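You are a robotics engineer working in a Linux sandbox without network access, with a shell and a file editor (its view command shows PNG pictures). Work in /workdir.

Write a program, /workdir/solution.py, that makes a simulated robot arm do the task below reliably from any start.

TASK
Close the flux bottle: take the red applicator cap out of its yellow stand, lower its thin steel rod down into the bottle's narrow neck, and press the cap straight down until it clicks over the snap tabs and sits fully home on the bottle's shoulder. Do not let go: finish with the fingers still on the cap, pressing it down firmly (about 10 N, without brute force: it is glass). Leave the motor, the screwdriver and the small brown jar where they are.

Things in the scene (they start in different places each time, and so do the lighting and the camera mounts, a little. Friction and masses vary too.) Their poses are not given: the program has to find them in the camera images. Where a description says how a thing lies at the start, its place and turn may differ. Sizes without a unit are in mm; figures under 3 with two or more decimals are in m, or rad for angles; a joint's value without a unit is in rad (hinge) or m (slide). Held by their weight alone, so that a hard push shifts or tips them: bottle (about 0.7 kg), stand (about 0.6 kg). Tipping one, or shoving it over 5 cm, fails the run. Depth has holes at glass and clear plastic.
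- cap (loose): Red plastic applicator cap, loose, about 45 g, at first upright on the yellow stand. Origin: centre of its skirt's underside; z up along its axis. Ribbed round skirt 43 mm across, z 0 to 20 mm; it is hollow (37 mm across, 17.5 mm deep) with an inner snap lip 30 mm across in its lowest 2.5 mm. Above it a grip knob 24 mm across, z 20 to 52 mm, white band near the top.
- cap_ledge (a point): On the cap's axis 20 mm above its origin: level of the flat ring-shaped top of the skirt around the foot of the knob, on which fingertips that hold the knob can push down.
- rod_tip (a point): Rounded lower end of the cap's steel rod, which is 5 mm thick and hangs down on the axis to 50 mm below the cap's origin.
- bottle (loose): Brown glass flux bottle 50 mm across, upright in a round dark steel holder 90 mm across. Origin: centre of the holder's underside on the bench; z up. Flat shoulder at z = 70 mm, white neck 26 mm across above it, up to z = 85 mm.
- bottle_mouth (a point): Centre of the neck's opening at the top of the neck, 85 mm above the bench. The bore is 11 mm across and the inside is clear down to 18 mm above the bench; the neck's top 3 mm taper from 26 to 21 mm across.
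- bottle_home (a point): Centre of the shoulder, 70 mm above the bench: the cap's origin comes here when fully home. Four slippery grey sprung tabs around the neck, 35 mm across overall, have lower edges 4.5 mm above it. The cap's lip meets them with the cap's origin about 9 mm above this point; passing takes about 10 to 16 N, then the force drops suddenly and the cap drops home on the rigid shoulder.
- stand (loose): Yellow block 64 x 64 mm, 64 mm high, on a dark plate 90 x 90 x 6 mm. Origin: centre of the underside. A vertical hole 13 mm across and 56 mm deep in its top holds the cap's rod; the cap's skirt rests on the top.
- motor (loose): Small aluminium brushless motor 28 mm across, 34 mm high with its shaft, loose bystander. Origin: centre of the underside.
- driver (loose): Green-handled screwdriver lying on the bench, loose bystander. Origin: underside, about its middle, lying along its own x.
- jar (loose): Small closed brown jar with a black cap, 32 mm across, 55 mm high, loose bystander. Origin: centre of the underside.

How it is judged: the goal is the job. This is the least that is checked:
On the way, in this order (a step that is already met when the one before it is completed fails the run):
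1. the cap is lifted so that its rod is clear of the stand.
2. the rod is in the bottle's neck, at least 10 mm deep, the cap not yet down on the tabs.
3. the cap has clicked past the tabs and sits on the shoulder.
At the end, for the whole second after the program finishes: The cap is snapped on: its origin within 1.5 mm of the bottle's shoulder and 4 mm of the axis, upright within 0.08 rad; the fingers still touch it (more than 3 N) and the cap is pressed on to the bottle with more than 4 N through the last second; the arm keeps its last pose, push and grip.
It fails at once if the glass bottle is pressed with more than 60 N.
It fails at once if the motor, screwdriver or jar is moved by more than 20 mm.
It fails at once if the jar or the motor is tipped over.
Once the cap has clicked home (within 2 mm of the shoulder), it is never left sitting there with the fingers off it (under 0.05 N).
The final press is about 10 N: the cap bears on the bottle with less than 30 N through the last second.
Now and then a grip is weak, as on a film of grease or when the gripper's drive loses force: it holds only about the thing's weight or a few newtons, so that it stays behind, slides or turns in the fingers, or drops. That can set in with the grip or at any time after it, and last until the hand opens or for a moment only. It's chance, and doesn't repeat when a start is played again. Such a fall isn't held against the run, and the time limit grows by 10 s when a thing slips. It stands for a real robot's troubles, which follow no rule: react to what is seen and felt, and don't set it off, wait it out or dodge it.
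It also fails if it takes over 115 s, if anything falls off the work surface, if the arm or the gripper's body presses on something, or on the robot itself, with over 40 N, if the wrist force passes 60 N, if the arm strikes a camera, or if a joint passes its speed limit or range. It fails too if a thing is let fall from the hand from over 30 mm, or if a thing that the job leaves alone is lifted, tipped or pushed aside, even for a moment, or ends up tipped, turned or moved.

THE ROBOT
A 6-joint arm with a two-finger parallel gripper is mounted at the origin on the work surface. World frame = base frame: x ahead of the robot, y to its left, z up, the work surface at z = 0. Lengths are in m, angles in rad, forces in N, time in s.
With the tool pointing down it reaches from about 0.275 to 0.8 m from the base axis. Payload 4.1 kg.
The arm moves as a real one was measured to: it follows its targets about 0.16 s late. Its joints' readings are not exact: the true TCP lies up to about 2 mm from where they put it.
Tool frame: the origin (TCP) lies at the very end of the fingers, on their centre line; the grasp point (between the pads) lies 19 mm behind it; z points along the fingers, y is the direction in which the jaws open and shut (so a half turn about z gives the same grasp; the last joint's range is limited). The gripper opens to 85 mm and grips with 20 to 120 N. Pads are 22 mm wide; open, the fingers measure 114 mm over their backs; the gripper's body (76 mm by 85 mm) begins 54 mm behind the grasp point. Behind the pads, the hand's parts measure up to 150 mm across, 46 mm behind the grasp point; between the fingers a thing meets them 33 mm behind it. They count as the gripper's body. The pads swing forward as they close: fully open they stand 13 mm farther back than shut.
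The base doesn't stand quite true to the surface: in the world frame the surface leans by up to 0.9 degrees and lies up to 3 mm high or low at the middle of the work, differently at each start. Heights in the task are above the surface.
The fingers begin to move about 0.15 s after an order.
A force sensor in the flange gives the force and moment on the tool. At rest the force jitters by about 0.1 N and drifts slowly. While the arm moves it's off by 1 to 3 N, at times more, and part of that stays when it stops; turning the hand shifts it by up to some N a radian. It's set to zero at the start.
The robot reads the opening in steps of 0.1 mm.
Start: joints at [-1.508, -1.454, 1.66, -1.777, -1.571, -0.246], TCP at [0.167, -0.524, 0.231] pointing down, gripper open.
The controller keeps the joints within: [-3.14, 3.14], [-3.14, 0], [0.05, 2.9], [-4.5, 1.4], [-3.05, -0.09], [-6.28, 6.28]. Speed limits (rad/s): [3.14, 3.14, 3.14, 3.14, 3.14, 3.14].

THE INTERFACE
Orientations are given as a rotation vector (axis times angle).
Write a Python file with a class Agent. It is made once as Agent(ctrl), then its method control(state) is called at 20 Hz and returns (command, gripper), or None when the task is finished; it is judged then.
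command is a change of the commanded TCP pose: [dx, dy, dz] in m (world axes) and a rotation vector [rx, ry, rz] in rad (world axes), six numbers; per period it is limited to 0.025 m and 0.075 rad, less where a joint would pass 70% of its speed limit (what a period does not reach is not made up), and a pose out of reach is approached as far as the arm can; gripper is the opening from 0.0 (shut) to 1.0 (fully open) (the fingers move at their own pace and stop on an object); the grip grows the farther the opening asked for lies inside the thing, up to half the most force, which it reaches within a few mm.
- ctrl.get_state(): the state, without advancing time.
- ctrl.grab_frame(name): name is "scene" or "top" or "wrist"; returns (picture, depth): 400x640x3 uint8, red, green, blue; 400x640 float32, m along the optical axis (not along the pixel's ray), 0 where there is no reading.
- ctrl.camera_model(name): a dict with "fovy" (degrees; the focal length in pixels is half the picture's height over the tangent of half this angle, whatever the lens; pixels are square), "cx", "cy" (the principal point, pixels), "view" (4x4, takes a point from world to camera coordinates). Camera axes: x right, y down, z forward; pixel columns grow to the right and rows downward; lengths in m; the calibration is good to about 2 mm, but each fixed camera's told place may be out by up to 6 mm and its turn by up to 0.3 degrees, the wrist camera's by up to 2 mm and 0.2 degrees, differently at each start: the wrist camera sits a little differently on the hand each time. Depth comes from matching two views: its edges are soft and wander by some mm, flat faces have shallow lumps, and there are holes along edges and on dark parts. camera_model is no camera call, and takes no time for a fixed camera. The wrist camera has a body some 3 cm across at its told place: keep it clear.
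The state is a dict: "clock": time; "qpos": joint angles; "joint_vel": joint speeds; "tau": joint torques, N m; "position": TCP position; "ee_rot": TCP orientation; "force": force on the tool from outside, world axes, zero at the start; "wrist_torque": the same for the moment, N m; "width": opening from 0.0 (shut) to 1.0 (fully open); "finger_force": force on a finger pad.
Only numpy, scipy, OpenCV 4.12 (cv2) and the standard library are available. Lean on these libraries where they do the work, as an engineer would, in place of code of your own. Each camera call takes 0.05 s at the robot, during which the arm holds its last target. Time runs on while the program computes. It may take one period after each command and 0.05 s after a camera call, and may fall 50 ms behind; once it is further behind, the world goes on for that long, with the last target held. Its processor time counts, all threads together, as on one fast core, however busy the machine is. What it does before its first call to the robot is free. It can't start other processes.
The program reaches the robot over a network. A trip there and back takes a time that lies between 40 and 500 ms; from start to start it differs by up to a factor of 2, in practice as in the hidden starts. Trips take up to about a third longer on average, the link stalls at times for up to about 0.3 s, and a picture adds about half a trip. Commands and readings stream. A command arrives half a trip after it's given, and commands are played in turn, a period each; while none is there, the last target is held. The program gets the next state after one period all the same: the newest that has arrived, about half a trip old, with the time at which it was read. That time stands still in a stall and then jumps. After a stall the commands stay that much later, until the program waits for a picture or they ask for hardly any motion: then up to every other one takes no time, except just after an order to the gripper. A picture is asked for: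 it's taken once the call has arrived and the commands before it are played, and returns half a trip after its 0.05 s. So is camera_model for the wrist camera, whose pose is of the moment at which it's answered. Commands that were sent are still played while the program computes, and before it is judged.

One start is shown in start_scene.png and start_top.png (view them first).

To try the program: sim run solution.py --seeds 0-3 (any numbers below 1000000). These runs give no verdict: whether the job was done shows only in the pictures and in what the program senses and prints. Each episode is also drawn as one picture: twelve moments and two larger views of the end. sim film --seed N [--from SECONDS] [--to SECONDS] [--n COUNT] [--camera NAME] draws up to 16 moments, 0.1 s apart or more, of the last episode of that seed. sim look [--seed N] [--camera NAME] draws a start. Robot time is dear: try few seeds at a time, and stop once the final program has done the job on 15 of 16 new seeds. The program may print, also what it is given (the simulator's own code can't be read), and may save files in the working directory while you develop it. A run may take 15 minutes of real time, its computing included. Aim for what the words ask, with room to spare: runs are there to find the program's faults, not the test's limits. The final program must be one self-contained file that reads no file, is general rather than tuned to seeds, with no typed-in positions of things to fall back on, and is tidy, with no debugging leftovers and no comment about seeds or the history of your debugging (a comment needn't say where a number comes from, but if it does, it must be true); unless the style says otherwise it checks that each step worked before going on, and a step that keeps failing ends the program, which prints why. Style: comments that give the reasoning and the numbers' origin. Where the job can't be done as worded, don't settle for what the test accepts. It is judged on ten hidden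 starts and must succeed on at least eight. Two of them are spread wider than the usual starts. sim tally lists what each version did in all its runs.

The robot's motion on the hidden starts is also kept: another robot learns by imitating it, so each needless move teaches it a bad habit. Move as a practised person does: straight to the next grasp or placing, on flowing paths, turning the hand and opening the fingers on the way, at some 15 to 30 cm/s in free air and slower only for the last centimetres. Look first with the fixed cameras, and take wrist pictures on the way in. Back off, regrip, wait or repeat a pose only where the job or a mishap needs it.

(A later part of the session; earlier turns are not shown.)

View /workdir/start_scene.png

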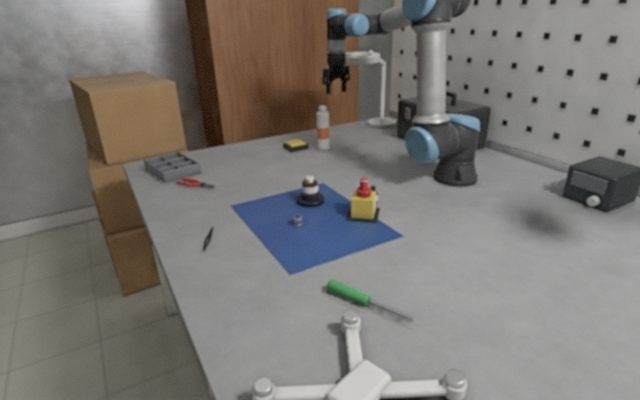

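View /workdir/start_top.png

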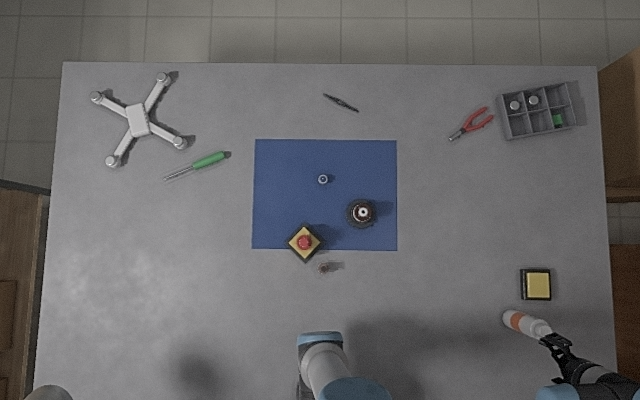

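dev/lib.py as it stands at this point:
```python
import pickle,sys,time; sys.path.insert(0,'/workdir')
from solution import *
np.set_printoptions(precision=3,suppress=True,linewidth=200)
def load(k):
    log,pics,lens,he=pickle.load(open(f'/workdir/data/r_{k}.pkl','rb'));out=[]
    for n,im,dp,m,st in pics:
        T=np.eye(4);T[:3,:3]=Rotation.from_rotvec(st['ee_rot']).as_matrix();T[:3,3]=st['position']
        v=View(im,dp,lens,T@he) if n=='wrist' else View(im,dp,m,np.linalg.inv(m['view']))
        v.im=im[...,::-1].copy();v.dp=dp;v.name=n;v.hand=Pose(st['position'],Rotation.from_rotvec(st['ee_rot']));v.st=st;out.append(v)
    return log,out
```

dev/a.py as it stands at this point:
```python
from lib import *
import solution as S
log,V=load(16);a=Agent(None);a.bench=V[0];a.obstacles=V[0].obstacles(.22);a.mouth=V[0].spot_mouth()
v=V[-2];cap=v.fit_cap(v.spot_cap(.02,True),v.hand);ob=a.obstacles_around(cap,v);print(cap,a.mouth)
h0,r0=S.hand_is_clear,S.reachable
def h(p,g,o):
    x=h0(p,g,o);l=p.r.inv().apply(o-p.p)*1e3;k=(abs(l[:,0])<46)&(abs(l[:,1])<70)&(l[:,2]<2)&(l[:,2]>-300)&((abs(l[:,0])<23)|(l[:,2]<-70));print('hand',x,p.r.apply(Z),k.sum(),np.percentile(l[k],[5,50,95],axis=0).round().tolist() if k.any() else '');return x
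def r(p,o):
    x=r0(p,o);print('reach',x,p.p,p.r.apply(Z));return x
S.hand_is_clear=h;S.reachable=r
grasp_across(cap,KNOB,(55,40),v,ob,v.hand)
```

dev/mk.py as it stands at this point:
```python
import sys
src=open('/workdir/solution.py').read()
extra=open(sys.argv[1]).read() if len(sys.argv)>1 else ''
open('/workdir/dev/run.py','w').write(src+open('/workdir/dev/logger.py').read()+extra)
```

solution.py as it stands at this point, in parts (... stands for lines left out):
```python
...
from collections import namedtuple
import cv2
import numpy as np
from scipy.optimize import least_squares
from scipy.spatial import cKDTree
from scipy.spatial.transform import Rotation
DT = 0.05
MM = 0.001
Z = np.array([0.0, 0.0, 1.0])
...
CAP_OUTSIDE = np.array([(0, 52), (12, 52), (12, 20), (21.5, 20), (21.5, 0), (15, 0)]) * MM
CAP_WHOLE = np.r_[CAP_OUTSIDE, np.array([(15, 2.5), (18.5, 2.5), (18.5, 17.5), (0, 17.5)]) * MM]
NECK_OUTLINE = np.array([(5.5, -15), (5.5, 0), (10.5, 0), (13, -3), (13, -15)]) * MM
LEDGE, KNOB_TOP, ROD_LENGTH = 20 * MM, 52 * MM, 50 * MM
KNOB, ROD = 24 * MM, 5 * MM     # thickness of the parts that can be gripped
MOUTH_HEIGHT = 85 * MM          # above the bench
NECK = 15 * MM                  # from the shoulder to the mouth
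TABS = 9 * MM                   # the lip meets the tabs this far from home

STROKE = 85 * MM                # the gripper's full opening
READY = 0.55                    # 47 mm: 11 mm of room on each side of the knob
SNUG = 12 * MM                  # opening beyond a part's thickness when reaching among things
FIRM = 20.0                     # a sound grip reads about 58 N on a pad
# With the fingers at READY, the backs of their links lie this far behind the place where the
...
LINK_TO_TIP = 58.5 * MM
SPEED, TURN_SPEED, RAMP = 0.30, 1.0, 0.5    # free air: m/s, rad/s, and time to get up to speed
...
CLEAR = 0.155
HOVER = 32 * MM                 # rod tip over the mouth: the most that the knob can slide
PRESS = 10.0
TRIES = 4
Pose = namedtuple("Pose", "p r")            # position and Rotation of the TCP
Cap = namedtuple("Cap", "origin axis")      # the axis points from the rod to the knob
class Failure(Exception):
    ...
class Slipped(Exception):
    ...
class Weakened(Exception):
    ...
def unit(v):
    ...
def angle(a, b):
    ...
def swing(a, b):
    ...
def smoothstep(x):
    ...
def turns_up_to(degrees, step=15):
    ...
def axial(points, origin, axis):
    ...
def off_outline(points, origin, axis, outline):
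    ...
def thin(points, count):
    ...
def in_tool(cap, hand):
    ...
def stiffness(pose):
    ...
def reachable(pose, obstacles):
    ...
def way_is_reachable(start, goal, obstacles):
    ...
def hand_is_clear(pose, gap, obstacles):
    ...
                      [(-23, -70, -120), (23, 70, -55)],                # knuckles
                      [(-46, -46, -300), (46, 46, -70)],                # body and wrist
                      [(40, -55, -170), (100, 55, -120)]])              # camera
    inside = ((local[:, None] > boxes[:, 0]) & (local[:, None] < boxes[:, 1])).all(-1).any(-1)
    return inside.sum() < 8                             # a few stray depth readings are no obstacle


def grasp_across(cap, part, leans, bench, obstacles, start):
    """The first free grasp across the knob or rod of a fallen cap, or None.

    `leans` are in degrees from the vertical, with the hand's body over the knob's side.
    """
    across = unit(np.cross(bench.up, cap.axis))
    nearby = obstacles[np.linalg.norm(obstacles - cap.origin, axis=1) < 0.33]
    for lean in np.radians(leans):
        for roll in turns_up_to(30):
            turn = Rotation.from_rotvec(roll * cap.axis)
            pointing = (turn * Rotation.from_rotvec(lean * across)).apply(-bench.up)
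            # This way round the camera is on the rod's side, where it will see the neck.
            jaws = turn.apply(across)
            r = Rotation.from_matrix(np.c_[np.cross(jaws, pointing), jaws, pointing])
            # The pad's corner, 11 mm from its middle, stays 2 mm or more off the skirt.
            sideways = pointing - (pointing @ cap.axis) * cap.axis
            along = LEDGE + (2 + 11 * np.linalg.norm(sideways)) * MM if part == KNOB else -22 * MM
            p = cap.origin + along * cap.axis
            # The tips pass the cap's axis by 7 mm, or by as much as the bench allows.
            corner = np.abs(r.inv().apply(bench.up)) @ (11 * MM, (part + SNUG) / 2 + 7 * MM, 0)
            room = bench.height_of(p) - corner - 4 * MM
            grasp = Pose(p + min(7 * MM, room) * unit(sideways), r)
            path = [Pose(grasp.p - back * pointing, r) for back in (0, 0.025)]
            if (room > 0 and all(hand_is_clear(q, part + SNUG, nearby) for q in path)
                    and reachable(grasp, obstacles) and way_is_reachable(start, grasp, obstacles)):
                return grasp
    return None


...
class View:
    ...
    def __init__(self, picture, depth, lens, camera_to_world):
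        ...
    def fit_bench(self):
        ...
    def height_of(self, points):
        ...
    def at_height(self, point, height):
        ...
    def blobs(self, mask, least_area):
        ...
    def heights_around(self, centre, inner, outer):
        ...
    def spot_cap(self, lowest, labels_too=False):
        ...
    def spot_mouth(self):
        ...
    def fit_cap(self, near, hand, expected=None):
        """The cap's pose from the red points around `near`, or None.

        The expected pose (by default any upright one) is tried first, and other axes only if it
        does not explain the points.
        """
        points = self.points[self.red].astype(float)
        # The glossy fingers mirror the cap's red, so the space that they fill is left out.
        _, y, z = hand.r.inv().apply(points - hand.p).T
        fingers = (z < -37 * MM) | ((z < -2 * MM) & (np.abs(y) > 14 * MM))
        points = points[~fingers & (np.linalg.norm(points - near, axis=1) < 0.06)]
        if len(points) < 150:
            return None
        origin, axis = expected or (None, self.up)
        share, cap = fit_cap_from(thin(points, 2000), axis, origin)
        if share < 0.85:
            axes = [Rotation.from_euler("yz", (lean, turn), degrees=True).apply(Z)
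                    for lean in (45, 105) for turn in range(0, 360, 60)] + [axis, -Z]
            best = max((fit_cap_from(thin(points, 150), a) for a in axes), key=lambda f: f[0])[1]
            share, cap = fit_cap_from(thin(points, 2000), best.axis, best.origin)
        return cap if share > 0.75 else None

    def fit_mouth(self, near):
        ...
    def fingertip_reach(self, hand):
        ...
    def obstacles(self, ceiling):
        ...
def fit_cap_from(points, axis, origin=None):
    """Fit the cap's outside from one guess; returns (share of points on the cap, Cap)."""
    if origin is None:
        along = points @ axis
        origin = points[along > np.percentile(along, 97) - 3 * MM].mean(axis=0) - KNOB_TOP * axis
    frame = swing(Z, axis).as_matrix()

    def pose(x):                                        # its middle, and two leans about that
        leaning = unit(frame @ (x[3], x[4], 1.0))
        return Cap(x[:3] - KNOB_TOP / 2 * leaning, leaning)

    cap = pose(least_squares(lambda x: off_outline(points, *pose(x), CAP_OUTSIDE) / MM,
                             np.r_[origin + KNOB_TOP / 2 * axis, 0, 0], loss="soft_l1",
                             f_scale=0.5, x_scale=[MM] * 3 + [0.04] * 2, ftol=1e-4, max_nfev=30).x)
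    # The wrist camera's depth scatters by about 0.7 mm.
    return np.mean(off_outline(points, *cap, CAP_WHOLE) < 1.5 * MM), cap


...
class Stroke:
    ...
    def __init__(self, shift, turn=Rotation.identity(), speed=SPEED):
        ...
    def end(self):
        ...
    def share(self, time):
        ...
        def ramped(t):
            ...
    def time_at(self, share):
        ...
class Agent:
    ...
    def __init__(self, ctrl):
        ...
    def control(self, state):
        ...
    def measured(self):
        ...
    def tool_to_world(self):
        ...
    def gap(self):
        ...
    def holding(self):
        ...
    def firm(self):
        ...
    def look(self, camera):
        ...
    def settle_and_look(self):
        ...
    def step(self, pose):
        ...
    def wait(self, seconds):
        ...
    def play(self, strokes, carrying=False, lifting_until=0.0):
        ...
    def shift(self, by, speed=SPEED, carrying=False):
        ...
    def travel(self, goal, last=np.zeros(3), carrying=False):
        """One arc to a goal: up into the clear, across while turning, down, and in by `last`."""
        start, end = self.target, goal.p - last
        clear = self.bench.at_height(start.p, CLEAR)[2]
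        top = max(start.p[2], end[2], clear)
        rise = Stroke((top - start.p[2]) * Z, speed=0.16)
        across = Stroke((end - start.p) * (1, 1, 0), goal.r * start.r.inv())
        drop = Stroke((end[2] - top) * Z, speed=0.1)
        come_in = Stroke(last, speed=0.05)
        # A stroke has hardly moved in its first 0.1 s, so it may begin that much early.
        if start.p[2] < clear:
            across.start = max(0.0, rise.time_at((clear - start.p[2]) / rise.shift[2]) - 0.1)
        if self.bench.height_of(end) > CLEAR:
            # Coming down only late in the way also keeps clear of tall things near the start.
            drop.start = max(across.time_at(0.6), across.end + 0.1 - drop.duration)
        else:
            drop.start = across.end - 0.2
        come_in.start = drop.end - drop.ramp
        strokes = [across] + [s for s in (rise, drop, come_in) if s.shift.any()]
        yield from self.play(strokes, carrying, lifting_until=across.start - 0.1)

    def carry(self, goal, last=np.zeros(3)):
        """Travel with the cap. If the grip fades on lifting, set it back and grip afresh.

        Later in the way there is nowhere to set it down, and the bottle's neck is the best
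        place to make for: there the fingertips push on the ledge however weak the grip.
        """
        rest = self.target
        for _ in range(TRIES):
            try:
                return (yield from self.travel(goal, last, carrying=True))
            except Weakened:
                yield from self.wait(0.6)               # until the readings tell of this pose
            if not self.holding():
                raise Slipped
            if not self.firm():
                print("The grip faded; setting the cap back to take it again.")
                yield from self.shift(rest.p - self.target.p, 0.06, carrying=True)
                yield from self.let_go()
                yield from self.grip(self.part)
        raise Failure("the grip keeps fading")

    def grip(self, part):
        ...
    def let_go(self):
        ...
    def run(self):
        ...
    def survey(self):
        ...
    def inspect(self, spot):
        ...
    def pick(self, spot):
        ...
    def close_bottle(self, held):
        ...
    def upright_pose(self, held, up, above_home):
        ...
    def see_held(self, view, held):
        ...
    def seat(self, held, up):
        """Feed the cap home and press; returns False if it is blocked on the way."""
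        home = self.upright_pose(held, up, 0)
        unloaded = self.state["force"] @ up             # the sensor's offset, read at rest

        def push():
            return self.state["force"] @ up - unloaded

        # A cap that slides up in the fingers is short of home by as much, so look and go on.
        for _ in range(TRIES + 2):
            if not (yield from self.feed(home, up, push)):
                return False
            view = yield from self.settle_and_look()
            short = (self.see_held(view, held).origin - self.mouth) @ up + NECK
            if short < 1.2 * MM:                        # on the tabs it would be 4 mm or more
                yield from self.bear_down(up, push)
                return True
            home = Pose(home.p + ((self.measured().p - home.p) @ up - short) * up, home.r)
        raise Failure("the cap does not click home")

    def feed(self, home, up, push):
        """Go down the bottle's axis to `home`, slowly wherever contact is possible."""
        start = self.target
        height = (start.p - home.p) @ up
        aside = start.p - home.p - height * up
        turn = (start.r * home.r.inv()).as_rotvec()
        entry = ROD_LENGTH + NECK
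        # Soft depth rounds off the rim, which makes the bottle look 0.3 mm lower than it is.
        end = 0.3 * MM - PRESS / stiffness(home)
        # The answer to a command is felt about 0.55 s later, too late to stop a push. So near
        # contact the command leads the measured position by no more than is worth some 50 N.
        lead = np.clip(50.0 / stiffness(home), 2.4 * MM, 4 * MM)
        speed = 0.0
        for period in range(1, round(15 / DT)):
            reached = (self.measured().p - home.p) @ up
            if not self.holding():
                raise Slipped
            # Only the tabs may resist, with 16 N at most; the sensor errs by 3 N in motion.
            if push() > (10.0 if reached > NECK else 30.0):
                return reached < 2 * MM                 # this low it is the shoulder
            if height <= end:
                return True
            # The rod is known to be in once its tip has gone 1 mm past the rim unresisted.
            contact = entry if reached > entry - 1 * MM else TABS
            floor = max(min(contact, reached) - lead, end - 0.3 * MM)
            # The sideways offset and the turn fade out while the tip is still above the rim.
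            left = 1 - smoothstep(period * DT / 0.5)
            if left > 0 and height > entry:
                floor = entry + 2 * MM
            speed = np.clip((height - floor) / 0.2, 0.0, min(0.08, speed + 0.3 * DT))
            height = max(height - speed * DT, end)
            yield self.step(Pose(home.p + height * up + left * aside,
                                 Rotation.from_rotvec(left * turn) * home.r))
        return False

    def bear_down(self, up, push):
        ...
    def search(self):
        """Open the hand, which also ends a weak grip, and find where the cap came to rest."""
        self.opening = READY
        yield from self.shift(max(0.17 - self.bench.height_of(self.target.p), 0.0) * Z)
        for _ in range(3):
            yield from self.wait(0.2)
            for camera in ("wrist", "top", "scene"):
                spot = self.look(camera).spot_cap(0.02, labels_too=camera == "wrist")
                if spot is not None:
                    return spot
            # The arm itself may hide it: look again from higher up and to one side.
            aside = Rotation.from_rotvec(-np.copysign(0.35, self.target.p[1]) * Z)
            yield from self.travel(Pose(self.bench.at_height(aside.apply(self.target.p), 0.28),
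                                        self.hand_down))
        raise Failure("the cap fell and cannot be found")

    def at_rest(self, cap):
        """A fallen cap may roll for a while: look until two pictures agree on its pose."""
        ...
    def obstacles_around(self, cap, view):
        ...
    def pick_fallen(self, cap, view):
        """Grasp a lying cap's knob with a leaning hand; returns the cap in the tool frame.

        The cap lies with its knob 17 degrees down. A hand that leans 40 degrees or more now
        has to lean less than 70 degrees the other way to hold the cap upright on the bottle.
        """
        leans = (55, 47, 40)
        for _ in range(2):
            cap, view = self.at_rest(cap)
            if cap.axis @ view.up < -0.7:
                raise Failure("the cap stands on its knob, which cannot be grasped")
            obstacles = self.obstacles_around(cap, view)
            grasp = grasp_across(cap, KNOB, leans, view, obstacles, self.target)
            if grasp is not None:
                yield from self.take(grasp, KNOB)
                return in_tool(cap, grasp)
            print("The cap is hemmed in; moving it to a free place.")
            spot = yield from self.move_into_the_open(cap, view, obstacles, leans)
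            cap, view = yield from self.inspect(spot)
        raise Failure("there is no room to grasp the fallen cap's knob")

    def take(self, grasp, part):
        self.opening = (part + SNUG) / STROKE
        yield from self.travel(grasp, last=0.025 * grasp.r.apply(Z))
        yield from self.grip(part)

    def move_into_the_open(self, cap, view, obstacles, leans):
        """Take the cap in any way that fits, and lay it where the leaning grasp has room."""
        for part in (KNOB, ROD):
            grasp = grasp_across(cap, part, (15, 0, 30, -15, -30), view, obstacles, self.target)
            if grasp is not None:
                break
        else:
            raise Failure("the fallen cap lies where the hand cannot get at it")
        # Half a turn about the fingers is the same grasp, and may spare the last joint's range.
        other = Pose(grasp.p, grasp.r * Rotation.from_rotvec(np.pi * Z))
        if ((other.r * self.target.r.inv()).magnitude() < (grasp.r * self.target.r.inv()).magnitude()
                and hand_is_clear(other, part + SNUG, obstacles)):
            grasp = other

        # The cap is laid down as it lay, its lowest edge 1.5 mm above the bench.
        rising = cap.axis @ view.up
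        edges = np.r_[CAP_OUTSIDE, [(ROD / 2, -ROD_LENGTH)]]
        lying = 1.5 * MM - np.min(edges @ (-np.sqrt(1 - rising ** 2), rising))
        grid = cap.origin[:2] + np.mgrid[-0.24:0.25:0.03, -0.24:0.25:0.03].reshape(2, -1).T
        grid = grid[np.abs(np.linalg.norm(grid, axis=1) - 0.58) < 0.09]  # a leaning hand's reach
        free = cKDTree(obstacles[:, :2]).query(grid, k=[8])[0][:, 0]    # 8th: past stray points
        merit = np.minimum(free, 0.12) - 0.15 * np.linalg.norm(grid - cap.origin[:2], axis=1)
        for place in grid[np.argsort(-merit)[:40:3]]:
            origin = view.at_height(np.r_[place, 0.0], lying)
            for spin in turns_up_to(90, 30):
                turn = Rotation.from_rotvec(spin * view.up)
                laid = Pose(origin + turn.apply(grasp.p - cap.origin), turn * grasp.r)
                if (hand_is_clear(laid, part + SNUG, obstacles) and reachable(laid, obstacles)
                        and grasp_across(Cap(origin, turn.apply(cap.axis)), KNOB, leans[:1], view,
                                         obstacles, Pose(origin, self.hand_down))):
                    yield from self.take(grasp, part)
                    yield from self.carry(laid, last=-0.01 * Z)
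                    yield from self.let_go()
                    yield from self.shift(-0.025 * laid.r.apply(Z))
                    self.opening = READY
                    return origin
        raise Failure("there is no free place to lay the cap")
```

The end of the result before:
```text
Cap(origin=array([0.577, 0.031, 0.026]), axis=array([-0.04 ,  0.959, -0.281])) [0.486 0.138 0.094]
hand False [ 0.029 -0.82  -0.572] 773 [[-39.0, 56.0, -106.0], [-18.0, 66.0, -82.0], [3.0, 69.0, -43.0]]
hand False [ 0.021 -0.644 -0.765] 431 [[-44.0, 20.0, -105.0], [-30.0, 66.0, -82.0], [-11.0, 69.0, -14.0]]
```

```bash
cd /workdir; python3 - <<'E'
s=open('solution.py').read()
def rep(a,b):
    global s
    assert s.count(a)==1,a
    s=s.replace(a,b)
# set back with slack fingers
rep('''                yield from self.shift(rest.p - self.target.p, 0.06, carrying=True)
''','''                # The cap may have stayed behind and the force may return. Asking for a light
                # touch only lets the fingers slide down it in any case.
                self.opening = (self.part - 0.3 * MM) / STROKE
                yield from self.shift(rest.p - self.target.p, 0.05)
''')
rep('''        drop = Stroke((end[2] - top) * Z, speed=0.1)''','''        drop = Stroke((end[2] - top) * Z, speed=0.13)''')
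# seat / feed
a=s.index("        # A cap that slides up in the fingers is short");b=s.index("    def feed(")
s=s[:a]+'''        # A cap that slides in the fingers is not where it was reckoned, so look and go on.
        for _ in range(TRIES + 2):
            yield from self.feed(home, up, push)
            view = yield from self.settle_and_look()
            short = (self.see_held(view, held).origin - self.mouth) @ up + NECK
            if short < 1.2 * MM:                        # on the tabs it would be 4 mm or more
                yield from self.bear_down(up, push)
                return True
            if short > NECK or push() > 25.0:           # on the rim, or jammed
                return False
            home = Pose(home.p + ((self.measured().p - home.p) @ up - short) * up, home.r)
        raise Failure("the cap does not click home")

'''+s[b:]
rep('''to `home`, slowly wherever contact is possible."""''','''to `home` or until blocked, slowly where contact is possible."""''')
rep('''        speed = 0.0
        for period in range(1, round(15 / DT)):''','''        speed, gap, slide = 0.0, self.gap(), 0.0
        for period in range(1, round(25 / DT)):''')
rep('''            if push() > (10.0 if reached > NECK else 30.0):
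                return reached < 2 * MM                 # this low it is the shoulder
            if height <= end:
                return True
''','''            if push() > (10.0 if reached > NECK else 30.0) or height <= end:
                return
            # A weak grip or a changed opening means that the cap may hang lower than it did.
            if not self.firm() or abs(self.gap() - gap) > 0.25 * MM:
                slide = KNOB_TOP - LEDGE
''')
rep("else TABS\n","else TABS + slide\n")
rep('''* home.r))
        return False
''','''* home.r))
''')
# inverted caps
rep('''            axes = [Rotation.from_euler("yz", (lean, turn), degrees=True).apply(Z)
                    for lean in (45, 105) for turn in range(0, 360, 60)] + [axis, -Z]
            best = max((fit_cap_from(thin(points, 150), a) for a in axes), key=lambda f: f[0])[1]
''','''            guesses = [(axis, None)] + [
                (Rotation.from_euler("yz", (lean, turn), degrees=True).apply(Z), None)
                for lean in (45, 105) for turn in range(0, 360, 60)]
            # Upside down, the highest points are the skirt's rim, around the origin.
            guesses.append((-Z, points[points[:, 2] > np.percentile(points[:, 2], 70)].mean(axis=0)))
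            best = max((fit_cap_from(thin(points, 150), *g) for g in guesses), key=lambda f: f[0])[1]
''')
rep('''    frame = swing(Z, axis).as_matrix()
''','''    frame = swing(Z, axis).as_matrix()
    outline = CAP_WHOLE if axis[2] < -0.7 else CAP_OUTSIDE      # upside down, the hollow shows
''')
rep("*pose(x), CAP_OUTSIDE)","*pose(x), outline)")
rep("Fit the cap's outside from","Fit the cap from")
rep('''def grasp_across(cap, part, leans, bench, obstacles, start):''','''def grasp_across(cap, part, leans, bench, obstacles, start, across=None):''')
rep('''    `leans` are in degrees from the vertical, with the hand's body over the knob's side.
    """
    across = unit(np.cross(bench.up, cap.axis))
''','''    `leans` are in degrees from the vertical, about the level direction `across` the cap's axis,
    and put the hand's body over the knob's side.
    """
    if across is None:
        across = unit(np.cross(bench.up, cap.axis))
''')
a=s.index("        leans = (55, 47, 40)");b=s.index("    def take(")
s=s[:a]+'''        for _ in range(3):
            cap, view = self.at_rest(cap)
            obstacles = self.obstacles_around(cap, view)
            if angle(cap.axis, view.up) < LYING + 0.15:
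                grasp = grasp_across(cap, KNOB, (55, 47, 40), view, obstacles, self.target)
                if grasp is not None:
                    yield from self.take(grasp, KNOB)
                    return in_tool(cap, grasp)
            print("The knob is hard to get at; laying the cap in a free place.")
            spot = yield from self.move_into_the_open(cap, view, obstacles)
            cap, view = yield from self.inspect(spot)
        raise Failure("there is no room to grasp the fallen cap's knob")

'''+s[b:]
a=s.index("    def move_into_the_open(")
s=s[:a]+'''    def any_grasp(self, cap, view, obstacles):
        """Any grasp from which the cap can be laid down, as (grasp, part, rotation that lays it)."""
        lean = angle(cap.axis, view.up)
        if lean > 2.8:      # on its knob: take the rod at a slant, from any side, and tip it over
            sideways = self.target.r.apply((0, 1, 0))
            ways = [(ROD, (55, 45), Rotation.from_rotvec(turn * view.up).apply(sideways))
                    for turn in turns_up_to(180, 30)]
        else:
            across = unit(np.cross(view.up, cap.axis))
            ways = [(part, (15, 0, 30, -15, -30), across) for part in (KNOB, ROD)]
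        for part, leans, across in ways:
            grasp = grasp_across(cap, part, leans, view, obstacles, self.target, across)
            if grasp is None:
                continue
            # Half a turn about the fingers is the same grasp, and may spare the last joint.
            other = Pose(grasp.p, grasp.r * Rotation.from_rotvec(np.pi * Z))
            if ((grasp.r * self.target.r.inv()).magnitude() > 2.0
                    and hand_is_clear(other, part + SNUG, obstacles)):
                grasp = other
            return grasp, part, swing(cap.axis, Rotation.from_rotvec(LYING * across).apply(view.up))
        raise Failure("the fallen cap lies where the hand cannot get at it")

    def move_into_the_open(self, cap, view, obstacles):
        """Lay the cap where the leaning grasp has room; returns the place."""
        grasp, part, lay = self.any_grasp(cap, view, obstacles)
        grid = cap.origin[:2] + np.mgrid[-0.24:0.25:0.03, -0.24:0.25:0.03].reshape(2, -1).T
        grid = grid[np.abs(np.linalg.norm(grid, axis=1) - 0.58) < 0.09]  # a leaning hand's reach
        free = cKDTree(obstacles[:, :2]).query(grid, k=[8])[0][:, 0]    # 8th: past stray points
        merit = np.minimum(free, 0.12) - 0.15 * np.linalg.norm(grid - cap.origin[:2], axis=1)
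        for place in grid[np.argsort(-merit)[:40:3]]:
            # Lying, the cap's origin is 26 mm up; it is let go 1.5 mm above that.
            origin = view.at_height(np.r_[place, 0.0], 27.5 * MM)
            for spin in turns_up_to(90, 30):
                turn = Rotation.from_rotvec(spin * view.up) * lay
                laid, axis = Pose(origin + turn.apply(grasp.p - cap.origin), turn * grasp.r), turn.apply(cap.axis)
                # The next grasp must have room even if the cap rolls a little to either side.
                rolled = [Cap(origin + side * np.cross(view.up, axis), axis) for side in (-0.02, 0.02)]
                if (hand_is_clear(laid, part + SNUG, obstacles) and reachable(laid, obstacles)
                        and all(grasp_across(c, KNOB, (55,), view, obstacles, Pose(origin, self.hand_down))
                                for c in rolled)):
                    yield from self.take(grasp, part)
                    yield from self.carry(laid, last=-0.01 * Z)
                    yield from self.let_go()
                    yield from self.shift(-0.025 * laid.r.apply(Z))
                    self.opening = READY
                    return origin
        raise Failure("there is no free place to lay the cap")
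'''
rep('''laid, axis = Pose(origin + turn.apply(grasp.p - cap.origin), turn * grasp.r), turn.apply(cap.axis)
''','''laid = Pose(origin + turn.apply(grasp.p - cap.origin), turn * grasp.r)
                axis = turn.apply(cap.axis)
''')
rep('''TABS = 9 * MM ''','''LYING = np.radians(106.5)       # lean of a cap that lies on the edges of its ledge and its knob
TABS = 9 * MM ''')
open('solution.py','w').write(s)
E
cat > dev/a.py <<'E'
from lib import *
for k,i in ((17,3),(17,4),(16,-2),(16,4),(12,-1),(9,3),(10,3)):
    log,V=load(k);a=Agent(None);a.bench=V[0];a.obstacles=V[0].obstacles(.22);a.mouth=V[0].spot_mouth()
    v=V[i];a.target=v.hand;a.hand_down=v.hand.r;cap=v.fit_cap(v.spot_cap(.02,True),v.hand);print(k,cap)
    if cap is None: continue
    print(v.height_of(cap.origin),v.fit_cap(cap.origin,v.hand,cap))
    ob=a.obstacles_around(cap,v);t=time.time()
    def take(g,p): print('  take',p,g.p,g.r.apply(Z)); return iter(())
    def carry(g,last): print('  lay',g.p,g.r.apply(Z),time.time()-t); yield 1
    a.take=take;a.carry=carry
    try: next(a.move_into_the_open(cap,v,ob))
    except Failure as f: print(f)
E
python3 dev/a.py
```

```text
17 Cap(origin=array([ 0.475, -0.148,  0.048]), axis=array([-0.131,  0.029, -0.991]))
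0.05286291486950644 Cap(origin=array([ 0.475, -0.148,  0.048]), axis=array([-0.13 ,  0.027, -0.991]))
  take 0.005 [ 0.484 -0.146  0.069] [ 0.643  0.334 -0.69 ]
  lay [ 0.534 -0.216  0.023] [-0.444 -0.331 -0.833] 0.07215642929077148
17 None
16 Cap(origin=array([0.577, 0.031, 0.026]), axis=array([-0.04 ,  0.959, -0.281]))
0.025043273249785926 Cap(origin=array([0.577, 0.031, 0.026]), axis=array([-0.04 ,  0.959, -0.281]))
  take 0.024 [0.577 0.062 0.014] [ 0.263 -0.241 -0.934]
  lay [0.592 0.148 0.016] [ 0.105 -0.347 -0.932] 0.07846593856811523
16 None
12 Cap(origin=array([0.464, 0.016, 0.027]), axis=array([-0.651,  0.701, -0.29 ]))
0.02537248669608306 Cap(origin=array([0.464, 0.016, 0.027]), axis=array([-0.651,  0.701, -0.29 ]))
  take 0.005 [ 0.48  -0.001  0.027] [ 0.17  -0.192 -0.967]
  lay [0.537 0.061 0.028] [-0.19  -0.172 -0.967] 0.10648036003112793
9 Cap(origin=array([ 0.552, -0.016,  0.027]), axis=array([ 0.284,  0.914, -0.289]))
0.02542763520972668 Cap(origin=array([ 0.552, -0.016,  0.027]), axis=array([ 0.284,  0.914, -0.289]))
  take 0.024 [0.561 0.012 0.011] [ 0.01  -0.011 -1.   ]
  lay [ 0.591 -0.138  0.015] [ 0.01  -0.013 -1.   ] 0.1680908203125
10 Cap(origin=array([0.443, 0.063, 0.028]), axis=array([-0.659, -0.699, -0.279]))
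0.025514824312000434 Cap(origin=array([0.443, 0.063, 0.028]), axis=array([-0.659, -0.699, -0.279]))
  take 0.005 [0.457 0.081 0.028] [-0.023  0.356 -0.934]
  lay [0.545 0.168 0.029] [-0.364 -0.02  -0.931] 0.38686108589172363
```

```bash
cd /workdir; python3 - <<'E'
s=open('solution.py').read()
def rep(a,b):
    global s
    assert s.count(a)==1,a
    s=s.replace(a,b)
a=s.index("            guesses = [(axis, None)]");b=s.index("            best = max(")
s=s[:a]+'''            # The middle of what is seen lies about 25 mm up the axis and 10 mm above it.
            middle = points.mean(axis=0) - 10 * MM * Z
            axes = [Rotation.from_euler("yz", (lean, turn)).apply(Z)
                    for lean, count in ((0.8, 6), (LYING, 10))
                    for turn in np.linspace(0, 2 * np.pi, count, endpoint=False)]
            guesses = [(axis, None)] + [(a, middle - 25 * MM * a) for a in axes]
            # Upside down, the highest points are the skirt's rim, around the origin.
            guesses.append((-Z, points[points[:, 2] > np.percentile(points[:, 2], 70)].mean(axis=0)))
'''+s[b:]
open('solution.py','w').write(s)
E
cat > dev/a.py <<'E'
from lib import *
import solution as S
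f0=S.fit_cap_from
def f(p,a,o=None):
    r=f0(p,a,o);L.append(r);return r
S.fit_cap_from=f
for k in (9,10,11,12,13,14,16,17,18):
    log,V=load(k)
    for i,v in enumerate(V[2:]):
        if v.name!='wrist' or v.st['width']<.4: continue
        sp=v.spot_cap(.02,True)
        if sp is None: print(k,i,'nospot');continue
        L=[];t=time.time();c=v.fit_cap(sp,v.hand);print(k,i+2,'%.2f'%L[-1][0],L[-1][1].origin*1e3,L[-1][1].axis,sum(l[0]>L[-1][0]-.05 for l in L[1:-1]),'%.2f'%(time.time()-t))
E
python3 dev/a.py
```

```text
9 3 0.96 [552.266 -16.077  27.354] [ 0.284  0.914 -0.289] 5 0.47
9 4 0.93 [552.107 -15.014  26.492] [ 0.275  0.917 -0.288] 6 0.36
10 3 0.83 [442.79   63.44   27.941] [-0.659 -0.699 -0.279] 3 0.42
10 4 0.87 [441.243  63.26   27.226] [-0.656 -0.699 -0.284] 3 0.42
11 2 0.89 [494.473 -74.969  21.674] [-0.354  0.883 -0.308] 3 0.48
11 3 0.93 [495.626 -73.768  21.653] [-0.355  0.886 -0.298] 4 0.32
12 3 0.93 [465.698  16.674  27.696] [-0.673  0.684 -0.28 ] 3 0.36
12 4 0.92 [464.208  16.297  27.207] [-0.651  0.701 -0.291] 4 0.45
12 5 0.92 [464.13   16.355  27.166] [-0.651  0.701 -0.29 ] 5 0.49
13 2 0.89 [462.313 -98.603  21.491] [-0.122  0.945 -0.304] 4 0.50
13 3 0.95 [463.046 -96.872  21.343] [-0.094  0.952 -0.292] 4 0.36
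13 4 0.95 [463.082 -96.849  21.394] [-0.095  0.952 -0.291] 4 0.46
14 1 nospot
14 5 0.97 [356.732 247.069  23.113] [ 0.889 -0.368 -0.273] 5 0.40
14 6 0.96 [356.713 246.976  23.24 ] [ 0.893 -0.364 -0.266] 6 0.42
14 7 0.94 [355.093 246.946  22.631] [ 0.891 -0.364 -0.27 ] 4 0.40
14 8 0.97 [356.463 247.733  23.114] [ 0.891 -0.367 -0.268] 4 0.34
14 9 0.96 [356.351 247.54   23.173] [ 0.894 -0.362 -0.265] 5 0.40
14 10 0.95 [355.094 248.018  22.742] [ 0.881 -0.389 -0.271] 5 0.44
14 11 0.96 [356.626 248.438  22.659] [ 0.882 -0.387 -0.269] 4 0.38
14 12 0.96 [356.475 248.672  23.29 ] [ 0.883 -0.385 -0.269] 3 0.39
16 3 0.95 [457.757   0.679  27.812] [-0.512  0.81  -0.284] 5 0.49
16 4 0.93 [455.936   0.52   27.064] [-0.503  0.816 -0.285] 4 0.51
16 5 0.91 [456.067   0.427  27.2  ] [-0.511  0.812 -0.283] 3 0.38
16 6 0.92 [456.209   0.447  26.909] [-0.513  0.812 -0.277] 4 0.44
16 7 0.94 [576.84   30.868  25.547] [-0.035  0.959 -0.28 ] 4 0.41
16 8 0.93 [577.133  30.678  25.669] [-0.04   0.959 -0.281] 4 0.37
16 9 0.94 [612.071  89.9    25.775] [-0.02   0.958 -0.285] 3 0.45
17 3 0.75 [ 474.74  -148.404   48.439] [-0.131  0.029 -0.991] 1 0.67
17 4 0.74 [ 474.765 -147.61    48.501] [-0.099 -0.052 -0.994] 1 0.56
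17 5 0.71 [ 473.994 -147.984   49.333] [-0.106 -0.093 -0.99 ] 1 0.52
17 6 0.69 [ 474.544 -148.161   49.325] [-0.146 -0.076 -0.986] 1 0.62
18 2 0.90 [ 464.66  -104.506   26.112] [-0.028  0.959 -0.282] 5 0.40
18 3 0.94 [ 465.213 -103.767   25.902] [-0.021  0.962 -0.273] 4 0.36
18 4 0.94 [ 465.183 -103.991   26.261] [-0.026  0.961 -0.276] 5 0.36
```

```bash
cd /workdir; python3 - <<'E'
s=open('solution.py').read()
def rep(a,b):
    global s
    assert s.count(a)==1,a
    s=s.replace(a,b)
rep('''        return cap if share > 0.75 else None
''','''        if angle(cap.axis, -self.up) < 0.3:
            # On its knob it stands plumb; depth blurs the hollow, so the fit is a loose one.
            return Cap(cap.origin + 10 * MM * (cap.axis + self.up), -self.up) if share > 0.55 else None
        return cap if share > 0.75 else None
''')
open('solution.py','w').write(s)
E
cat > dev/a.py <<'E'
from lib import *
for k in range(19):
    V=load(k)[1];v=V[0];hsv=cv2.cvtColor(v.im,cv2.COLOR_BGR2HSV)
    lab=v.valid&(v.points[...,1]<-.45)&(v.points[...,0]<.3)&(v.height>.04)&(v.height<.14)&(hsv[...,1]>90)
    sp=v.spot_cap(.07);c=v.valid&(np.linalg.norm(v.points-sp,axis=-1)<.02)&(v.height>.09)&(hsv[...,1]>75)
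    print(k,'label hue',np.percentile(hsv[lab][:,0],[5,50]) if lab.any() else None,(lab&v.red).sum(),'cap hue',np.percentile((hsv[c][:,0].astype(int)+90)%180-90,[5,50,95]),'area',[round(a*1e4,1) for a,m in v.blobs(v.red&(v.height>.07),1e-4)],'spot err',(sp-V[1].fit_cap(sp,V[1].hand).origin)[:2]*1e3)
E
python3 dev/a.py; python3 dev/mk.py dev/drop.py; sim run dev/run.py --seeds 15-16; sim run dev/run.py --seeds 13-13
```

```text
0 label hue [ 9. 10.] 0 cap hue [0. 0. 5.] area [np.float64(11.1)] spot err [5.486 0.069]
1 label hue [7. 8.] 0 cap hue [0. 1. 5.] area [np.float64(11.2)] spot err [-4.824 -1.373]
2 label hue [9. 9.] 0 cap hue [0. 0. 3.] area [np.float64(12.1)] spot err [-2.091  3.588]
3 label hue [ 9. 10.] 0 cap hue [0.   0.   4.75] area [np.float64(11.8)] spot err [-3.761 -3.575]
4 label hue [8. 8.] 0 cap hue [0.  0.  2.8] area [np.float64(11.0)] spot err [-7.253  7.969]
5 label hue [ 9. 10.] 0 cap hue [0. 0. 4.] area [np.float64(11.8)] spot err [-3.922  2.879]
6 label hue [8. 9.] 0 cap hue [0. 1. 4.] area [np.float64(10.6)] spot err [ 5.383 11.374]
7 label hue [7. 8.] 0 cap hue [-1.  -0.5  4. ] area [np.float64(11.1)] spot err [-1.402 -1.576]
8 label hue [ 9. 10.] 0 cap hue [0. 1. 4.] area [np.float64(9.9)] spot err [-1.867 -2.998]
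9 label hue [ 9. 10.] 0 cap hue [0.  1.  3.8] area [np.float64(10.0)] spot err [-1.467  7.149]
10 label hue [ 9. 10.] 0 cap hue [-1.  0.  3.] area [np.float64(12.1)] spot err [-0.621  7.258]
11 label hue [8. 9.] 0 cap hue [1.   2.   4.55] area [np.float64(10.6)] spot err [-6.343 -4.336]
12 label hue [ 9. 10.] 0 cap hue [-1.  0.  3.] area [np.float64(12.1)] spot err [-0.397  7.211]
13 label hue [8. 9.] 0 cap hue [1.   2.   4.55] area [np.float64(10.6)] spot err [-6.343 -4.336]
14 label hue [ 9. 10.] 0 cap hue [0.  1.  3.8] area [np.float64(10.0)] spot err [-1.473  7.154]
15 label hue [8. 9.] 0 cap hue [0. 0. 3.] area [np.float64(11.6)] spot err [-7.358 12.051]
16 label hue [ 9. 10.] 0 cap hue [-1.  0.  3.] area [np.float64(12.1)] spot err [-0.397  7.211]
17 label hue [8. 8.] 0 cap hue [-1.    0.    5.25] area [np.float64(10.3)] spot err [-7.476  0.094]
18 label hue [7. 7.] 0 cap hue [0. 1. 4.] area [np.float64(11.3)] spot err [-9.008  1.428]
seed 15: ran (32.85 s, 0.12 s of it while the program computed)
  peaks (forces smoothed over 0.04 s; joint_speed as a share of its limit): {'wrist_N': 43.04, 'joint_speed': 0.22}
  printed:
      cap share 0.98 [602.07  89.82  61.87] [-0.09 -0.44] 1.00
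      tip reach -0.71
      grip t=6.9 dz 0.67 dF 3.2
    The grip faded; setting the cap back to take it again.
      grip t=10.0 dz 0.68 dF 5.5
      cap share 0.97 [ 427.25 -210.    162.55] [ 0.31 -1.24] 1.00
      held t=13.1 [ 0.19 -2.   19.3 ] [0.33 0.41] from home [-14.33  -1.65  96.96] w 23.5 ff 11.6
      mouth (array([-1.37, -6.53, -1.08]), array([ 440.24, -215.04,   79.52]), 'h 84.6', array([ 0.1 , -0.62]))
      cap share 0.98 [ 442.5  -215.32   65.22] [-3.03 -0.09] 1.00
      held t=27.7 [ 1.17 -2.25 20.71] [-2.57  0.39] from home [ 2.29 -0.45  0.7 ] w 22.3 ff 62.6
      push 42.2 (defl 2.26) -> 11.8
    The cap is home and held down.
      saved 19
      min finger force after grip 0.0
seed 16: ran (62.1 s, 1.07 s of it while the program computed)
  peaks (forces smoothed over 0.04 s; joint_speed as a share of its limit): {'wrist_N': 12.46, 'joint_speed': 0.46}
  printed:
      cap share 0.98 [ 425.07 -144.31   67.84] [0.3 0.6] 1.00
      tip reach -0.71
      grip t=6.1 dz 0.56 dF 9.1
    The cap slipped from the fingers; looking for it.
      cap share 0.36 [744.55 -27.82   1.75] [27.04  1.09] 0.88
      cap share 0.94 [775.22 -28.94  27.65] [-54.66   6.24] -0.28
      cap share 0.95 [775.13 -28.95  28.03] [-54.55   6.2 ] -0.29
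    The knob is hard to get at; laying the cap in a free place.
      take 0.005 [798.05 -31.65  27.62] [ 0.25 -0.04 -0.97] t 13.1
      grip t=16.3 dz 0.05 dF -0.0
      cap share 0.37 [646.08 -87.14   4.07] [14.34 24.94] 0.86
      cap share 0.94 [653.97 -58.18  28.64] [ -6.5  -54.64] -0.28
      cap share 0.93 [654.43 -57.86  28.72] [ -6.79 -54.52] -0.28
    The knob is hard to get at; laying the cap in a free place.
      take 0.024 [650.42 -88.82  18.88] [-0.19  0.51 -0.84] t 26.7
      grip t=31.4 dz 0.20 dF 2.3
      cap share 0.49 [559.99 -52.33   2.86] [-20.85  26.42] 0.81
      cap share 0.96 [533.99 -27.4   28.74] [ 42.95 -34.27] -0.28
      cap share 0.96 [533.91 -27.45  28.78] [ 43.24 -33.93] -0.28
      take 0.024 [556.17 -44.97  16.55] [-0.65  0.5  -0.58] t 42.6
      grip t=48.5 dz 0.11 dF 2.0
      cap share 0.96 [617.32  36.51 170.77] [-0.6  -0.07] 1.00
      held t=52.7 [25.24 -0.06 17.43] [-44.83  -0.92] from home [14.5  -7.58 96.93] w 21.5 ff 60.2
      mouth (array([ 4.94,  1.75, -0.53]), array([607.8 ,  46.07,  88.31]), 'h 84.2', array([0.15, 0.9 ]))
      cap share 0.97 [607.93  45.93  73.53] [0.1  0.65] 1.00
      held t=58.0 [25.21  0.06 17.23] [-44.94  -1.1 ] from home [0.23 0.06 0.21] w 21.5 ff 60.6
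      push 5.2 (defl 0.62) -> 8.1
    The cap is home and held down.
      saved 20
      min finger force after grip 0.0
seed 15 drawn, picture: /workdir/pics/film_25_15.png
seed 16 drawn, picture: /workdir/pics/film_25_16.png
2 run
seed 13: ran (45.31 s, 0.6 s of it while the program computed)
  peaks (forces smoothed over 0.04 s; joint_speed as a share of its limit): {'wrist_N': 10.49, 'joint_speed': 0.4}
  printed:
      cap share 0.97 [577.1  -97.32  63.29] [0.6  0.31] 1.00
      tip reach -0.86
      grip t=5.9 dz 0.51 dF 6.2
    The cap slipped from the fingers; looking for it.
      cap share 0.32 [454.99  48.57   3.03] [ 24.03 -11.66] 0.88
      cap share 0.91 [475.51  31.15  26.67] [-38.18  39.51] -0.28
      cap share 0.90 [475.49  31.3   27.06] [-38.12  39.45] -0.29
    The knob is hard to get at; laying the cap in a free place.
      take 0.005 [491.5   14.66  26.71] [ 0.17 -0.19 -0.97] t 12.0
      grip t=15.9 dz 0.06 dF 0.1
      cap share 0.50 [592.38  86.03  -0.24] [-21.46 -24.59] 0.82
      cap share 0.95 [567.39  60.55  26.01] [39.71 37.93] -0.29
      cap share 0.95 [567.38  60.48  26.03] [39.62 37.91] -0.29
      take 0.024 [587.82  80.05  13.86] [-0.6  -0.57 -0.57] t 27.4
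      grip t=32.8 dz 0.08 dF 1.6
      cap share 0.94 [483.26 152.59 176.16] [ 1.4  -0.57] 1.00
      held t=37.1 [25.8   1.33 16.29] [-44.61  -1.07] from home [-2.6  14.65 97.22] w 21.5 ff 60.3
      mouth (array([-4.6 , -4.11, -8.88]), array([481.32, 133.83,  85.05]), 'h 84.4', array([ 0.23, -0.  ]))
      cap share 0.95 [481.26 133.82  69.98] [0.39 0.18] 1.00
      held t=42.4 [25.84  1.36 16.24] [-44.73  -1.22] from home [ 0.01  0.04 -0.08] w 21.5 ff 60.9
      push 6.2 (defl 0.19) -> 8.6
    The cap is home and held down.
      saved 21
      min finger force after grip 0.0
seed 13 drawn, picture: /workdir/pics/film_26_13.png
1 run
```

```bash
cd /workdir; cat > dev/a.py <<'E'
from lib import *
log,V=load(19)
z=log[-1][1]
for i,(st,p,g) in enumerate(log):
    c=st['clock']
    if (10<c<24 and i%8==0) or (24<c<29 and i%2==0): print('%.2f'%c,'%.2f'%((p-z)[2]*1e3),((st['position']-z)*1e3).round(2),st['force'].round(1),st['wrist_torque'].round(2),'%.1f %.1f'%(st['width']*85,st['finger_force']),round(g,2))
E
python3 dev/a.py
```

```text
10.15 2.42 [162.78 306.57  -4.16] [-2.4 -0.1  7.7] [-0.02 -0.17  0.01] 22.4 59.0 0.15
10.54 59.15 [162.46 306.59  -3.99] [-2.9 -0.1  0.2] [-0.01 -0.09  0.04] 22.4 58.7 0.15
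10.94 95.61 [162.39 306.59  28.89] [-3.1 -0.4  0.3] [ 0.   -0.1   0.03] 22.4 58.7 0.15
11.35 95.87 [157.14 297.35  82.43] [-2.6  0.5 -0.5] [ 0.13 -0.16  0.03] 22.4 58.7 0.15
11.72 95.87 [116.74 226.71  95.72] [-2.8 -2.3  0. ] [ 0.   -0.07  0.02] 23.5 11.7 0.15
12.10 95.87 [ 59.38 127.66  95.97] [-2.6  0.4  0.6] [-0.   -0.13  0.05] 23.5 11.6 0.15
13.21 91.35 [-12.91   4.65  95.82] [-2.4 -0.3  0.4] [-0.02 -0.08  0.03] 23.5 11.6 0.15
13.60 66.46 [-12.88   4.64  95.8 ] [-2.2 -0.4  0.2] [-0.01 -0.08  0.03] 23.5 11.6 0.15
14.01 60.71 [-3.51  0.74 78.32] [-2.7  0.1 -0.4] [-0.   -0.08  0.01] 23.5 11.6 0.15
14.39 60.13 [ 0.02 -0.62 62.91] [-1.9  0.1 -0.2] [ 0.01 -0.09  0.03] 23.5 11.6 0.15
14.82 42.72 [ 0.09 -0.62 60.21] [-2.5 -0.1  0.6] [ 0.01 -0.1   0.03] 23.5 11.6 0.15
15.20 36.74 [ 0.14 -0.58 51.49] [-2.3 -0.3 -0.5] [ 0.   -0.08  0.03] 23.5 11.6 0.15
15.57 36.04 [ 0.03 -0.37 38.4 ] [-3.1 -0.5  0.3] [ 0.01 -0.1   0.03] 23.5 11.6 0.15
15.98 34.02 [ 0.04 -0.36 36.25] [-2.6 -0.7  0.2] [ 0.01 -0.09  0.03] 23.5 11.6 0.15
16.36 32.75 [ 0.04 -0.34 34.84] [-2.8  0.1  0. ] [ 0.01 -0.09  0.03] 23.5 11.6 0.15
16.73 31.23 [ 0.04 -0.33 33.51] [-2.9 -0.6  0.3] [ 0.03 -0.1   0.01] 23.5 11.6 0.15
17.22 29.72 [ 0.04 -0.32 31.86] [-2.8 -0.6  0.2] [ 0.02 -0.08  0.01] 23.5 11.6 0.15
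17.62 28.24 [ 0.04 -0.31 30.43] [-3.1 -0.5  0.3] [ 0.01 -0.09  0.03] 23.5 11.6 0.15
17.98 26.83 [ 0.03 -0.28 29.05] [-3.2 -0.2  0.5] [-0.   -0.09  0.04] 23.5 11.6 0.15
18.41 25.30 [ 0.03 -0.27 27.47] [-2.5 -0.7  0.3] [ 0.02 -0.09  0.03] 23.5 11.6 0.15
18.77 23.90 [ 0.03 -0.26 26.15] [-3.  -0.2  0.6] [ 0.01 -0.1   0.03] 23.5 11.6 0.15
19.22 22.47 [ 0.03 -0.24 24.54] [-3.1 -1.   0.6] [ 0.01 -0.1   0.03] 23.5 11.6 0.15
19.58 21.04 [ 0.01 -0.23 23.31] [-3.5  0.2  0.4] [-0.   -0.11  0.04] 23.5 11.6 0.15
20.01 19.49 [ 0.02 -0.19 21.66] [-2.9 -0.5  0.5] [ 0.   -0.08  0.03] 23.5 11.6 0.15
20.37 18.13 [ 0.01 -0.19 20.4 ] [-2.7  0.2  0.2] [ 0.   -0.08  0.03] 23.5 11.6 0.15
20.72 16.80 [ 0.01 -0.17 19.07] [-2.8 -0.9  0.7] [ 0.02 -0.1   0.01] 23.5 11.6 0.15
21.20 15.21 [ 0.   -0.16 17.4 ] [-2.8 -0.9  0.5] [ 0.03 -0.1   0.01] 23.5 11.6 0.15
21.61 13.83 [ 0.   -0.15 15.93] [-2.7 -0.8  0.9] [ 0.03 -0.1   0.01] 23.5 11.6 0.15
21.95 12.42 [ 0.   -0.13 14.73] [-3.1 -0.   0.2] [ 0.   -0.09  0.03] 23.5 11.6 0.15
22.40 10.87 [-0.   -0.1  13.05] [-2.3 -0.6  0.7] [ 0.02 -0.09  0.02] 23.5 11.6 0.15
22.81 9.51 [-0.   -0.1  11.68] [-3.3  0.1  0.7] [ 0.01 -0.11  0.03] 23.5 11.6 0.15
23.19 8.09 [-0.01 -0.07 10.32] [-2.5  0.   0.6] [ 0.02 -0.1   0.03] 23.5 11.6 0.15
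23.61 6.68 [ 0.02 -0.09  8.85] [-2.7 -0.1  1. ] [ 0.07 -0.12  0.03] 23.5 11.7 0.15
23.98 5.31 [0.12 0.08 7.58] [-2.2  1.5  2.3] [ 0.57 -0.23  0.03] 23.5 11.6 0.15
24.11 4.98 [0.15 0.08 7.18] [-2.   1.6  2.4] [ 0.63 -0.24  0.03] 23.5 11.6 0.15
24.21 4.63 [0.16 0.1  6.84] [-2.3  1.7  2.9] [ 0.69 -0.27  0.03] 23.5 11.6 0.15
24.31 4.28 [0.19 0.11 6.49] [-2.4  2.6  3.4] [ 0.75 -0.3   0.04] 23.5 11.6 0.15
24.41 3.95 [0.21 0.1  6.18] [-2.9  2.6  4.1] [ 0.69 -0.27  0.07] 23.5 11.6 0.15
24.48 3.64 [0.22 0.08 5.96] [-2.5  2.5  4.6] [ 0.77 -0.24  0.05] 23.5 11.7 0.15
24.58 3.36 [0.23 0.08 5.66] [-2.9  2.6  4.5] [ 0.8  -0.23  0.05] 23.5 11.7 0.15
24.72 3.02 [0.25 0.08 5.27] [-2.3  2.7  5.2] [ 0.85 -0.17  0.05] 23.5 11.7 0.15
24.73 2.78 [0.26 0.08 5.2 ] [-2.7  2.9  5.3] [ 0.86 -0.17  0.05] 23.5 11.7 0.15
24.82 2.55 [0.27 0.07 4.92] [-3.   2.6  6. ] [ 0.87 -0.16  0.04] 23.6 11.7 0.15
24.98 2.23 [0.32 0.02 4.48] [-2.6  2.7  6.9] [ 0.9  -0.15  0.02] 23.6 11.7 0.15
25.09 1.90 [0.35 0.01 4.17] [-2.4  2.8  7.7] [ 0.88 -0.14  0.04] 23.6 11.7 0.15
25.20 1.60 [ 0.37 -0.02  3.88] [-2.   2.9  8.8] [ 0.83 -0.14  0.04] 23.6 11.7 0.15
25.30 1.31 [ 0.4  -0.05  3.61] [-2.4  2.9  9.2] [ 0.82 -0.14  0.04] 23.6 11.7 0.15
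25.39 1.06 [ 0.42 -0.07  3.42] [-2.5  2.4  9. ] [ 0.83 -0.15  0.04] 23.6 11.6 0.15
25.49 0.82 [ 0.44 -0.07  3.19] [-2.3  2.4  9.9] [ 0.85 -0.13  0.03] 23.6 11.7 0.15
25.62 0.54 [ 0.46 -0.09  2.85] [-2.5  2.6 10.6] [ 0.89 -0.1   0.04] 23.6 11.7 0.15
25.70 0.28 [ 0.49 -0.1   2.63] [-3.   2.7 10.8] [ 0.88 -0.12  0.04] 23.6 11.6 0.15
25.77 0.04 [ 0.49 -0.11  2.44] [-2.8  3.1 10.9] [ 0.89 -0.12  0.05] 23.6 11.7 0.15
25.85 -0.18 [ 0.51 -0.12  2.22] [-2.8  2.6 10.6] [ 0.9  -0.1   0.05] 23.6 11.2 0.15
25.96 -0.71 [0.11 0.14 1.34] [-2.7  2.1  2.6] [ 0.57 -0.23  0.04] 23.6 6.4 0.15
26.10 -1.15 [0.12 0.15 0.95] [-3.   1.7  2.2] [ 0.52 -0.1   0.04] 23.5 10.8 0.15
26.17 -1.45 [0.21 0.02 0.9 ] [-1.8  1.9  5.3] [ 0.55 -0.08  0.01] 22.3 58.6 0.15
26.27 -1.64 [ 0.3  -0.01  0.81] [-2.5  2.9  9. ] [0.76 0.11 0.02] 22.3 58.9 0.15
26.40 -1.81 [ 0.39 -0.06  0.7 ] [-3.6  3.7 12.8] [1.02 0.33 0.02] 22.3 59.4 0.15
26.48 -1.93 [ 0.47 -0.1   0.6 ] [-3.3  4.1 15.8] [1.25 0.45 0.01] 22.3 59.7 0.15
26.60 -2.07 [ 0.63 -0.17  0.42] [-4.7  5.2 22.5] [1.72 0.81 0.01] 22.3 60.4 0.15
26.68 -2.21 [ 0.74 -0.24  0.33] [-4.7  5.6 26.1] [1.87 1.03 0.02] 22.3 60.8 0.15
26.72 -2.30 [ 0.79 -0.28  0.29] [-5.   6.4 27.6] [2.06 1.15 0.02] 22.3 61.0 0.15
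26.92 -2.35 [ 0.99 -0.37  0.1 ] [-6.5  8.  35.2] [2.55 1.63 0.03] 22.3 61.8 0.15
26.97 -2.35 [ 1.01 -0.4   0.06] [-6.6  8.1 36.4] [2.5  1.69 0.03] 22.3 61.9 0.15
27.10 -2.35 [ 1.08 -0.43  0.  ] [-7.2  8.4 38.7] [2.76 1.86 0.03] 22.3 62.2 0.15
27.79 -2.35 [ 1.19 -0.5  -0.09] [-7.7  9.7 42.3] [3.01 2.12 0.04] 22.3 62.6 0.15
27.88 -2.21 [ 1.17 -0.5  -0.1 ] [-8.1  9.6 42.6] [3.02 2.12 0.04] 22.3 62.6 0.15
28.05 -0.91 [ 1.19 -0.49 -0.09] [-8.1  9.6 42.7] [3.01 2.12 0.04] 22.3 62.6 0.15
28.12 -0.77 [ 1.18 -0.5  -0.09] [-7.7  9.5 42.7] [3.01 2.12 0.04] 22.3 62.6 0.15
28.22 -0.77 [ 1.18 -0.5  -0.09] [-8.1  9.6 42.7] [3.01 2.12 0.04] 22.3 62.6 0.15
28.34 -0.77 [ 1.18 -0.49 -0.09] [-8.   9.5 42.4] [3.   2.11 0.04] 22.3 62.6 0.15
28.43 -0.77 [ 1.08 -0.45  0.01] [-7.5  8.1 37. ] [2.63 1.91 0.05] 22.3 62.2 0.15
28.54 -0.77 [ 0.82 -0.36  0.28] [-5.2  4.8 26. ] [1.77 1.2  0.03] 22.3 60.8 0.15
28.62 -0.77 [ 0.73 -0.32  0.37] [-4.6  4.5 22.6] [1.47 0.9  0.03] 22.3 60.4 0.15
28.73 -0.77 [ 0.7  -0.32  0.4 ] [-4.7  3.9 22.2] [1.37 0.8  0.05] 22.3 60.3 0.15
28.82 -0.77 [ 0.69 -0.32  0.43] [-4.4  3.9 21.7] [1.33 0.77 0.05] 22.3 60.3 0.15
28.94 -0.77 [ 0.68 -0.33  0.43] [-4.2  3.6 21.5] [1.33 0.75 0.05] 22.3 60.3 0.15
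```

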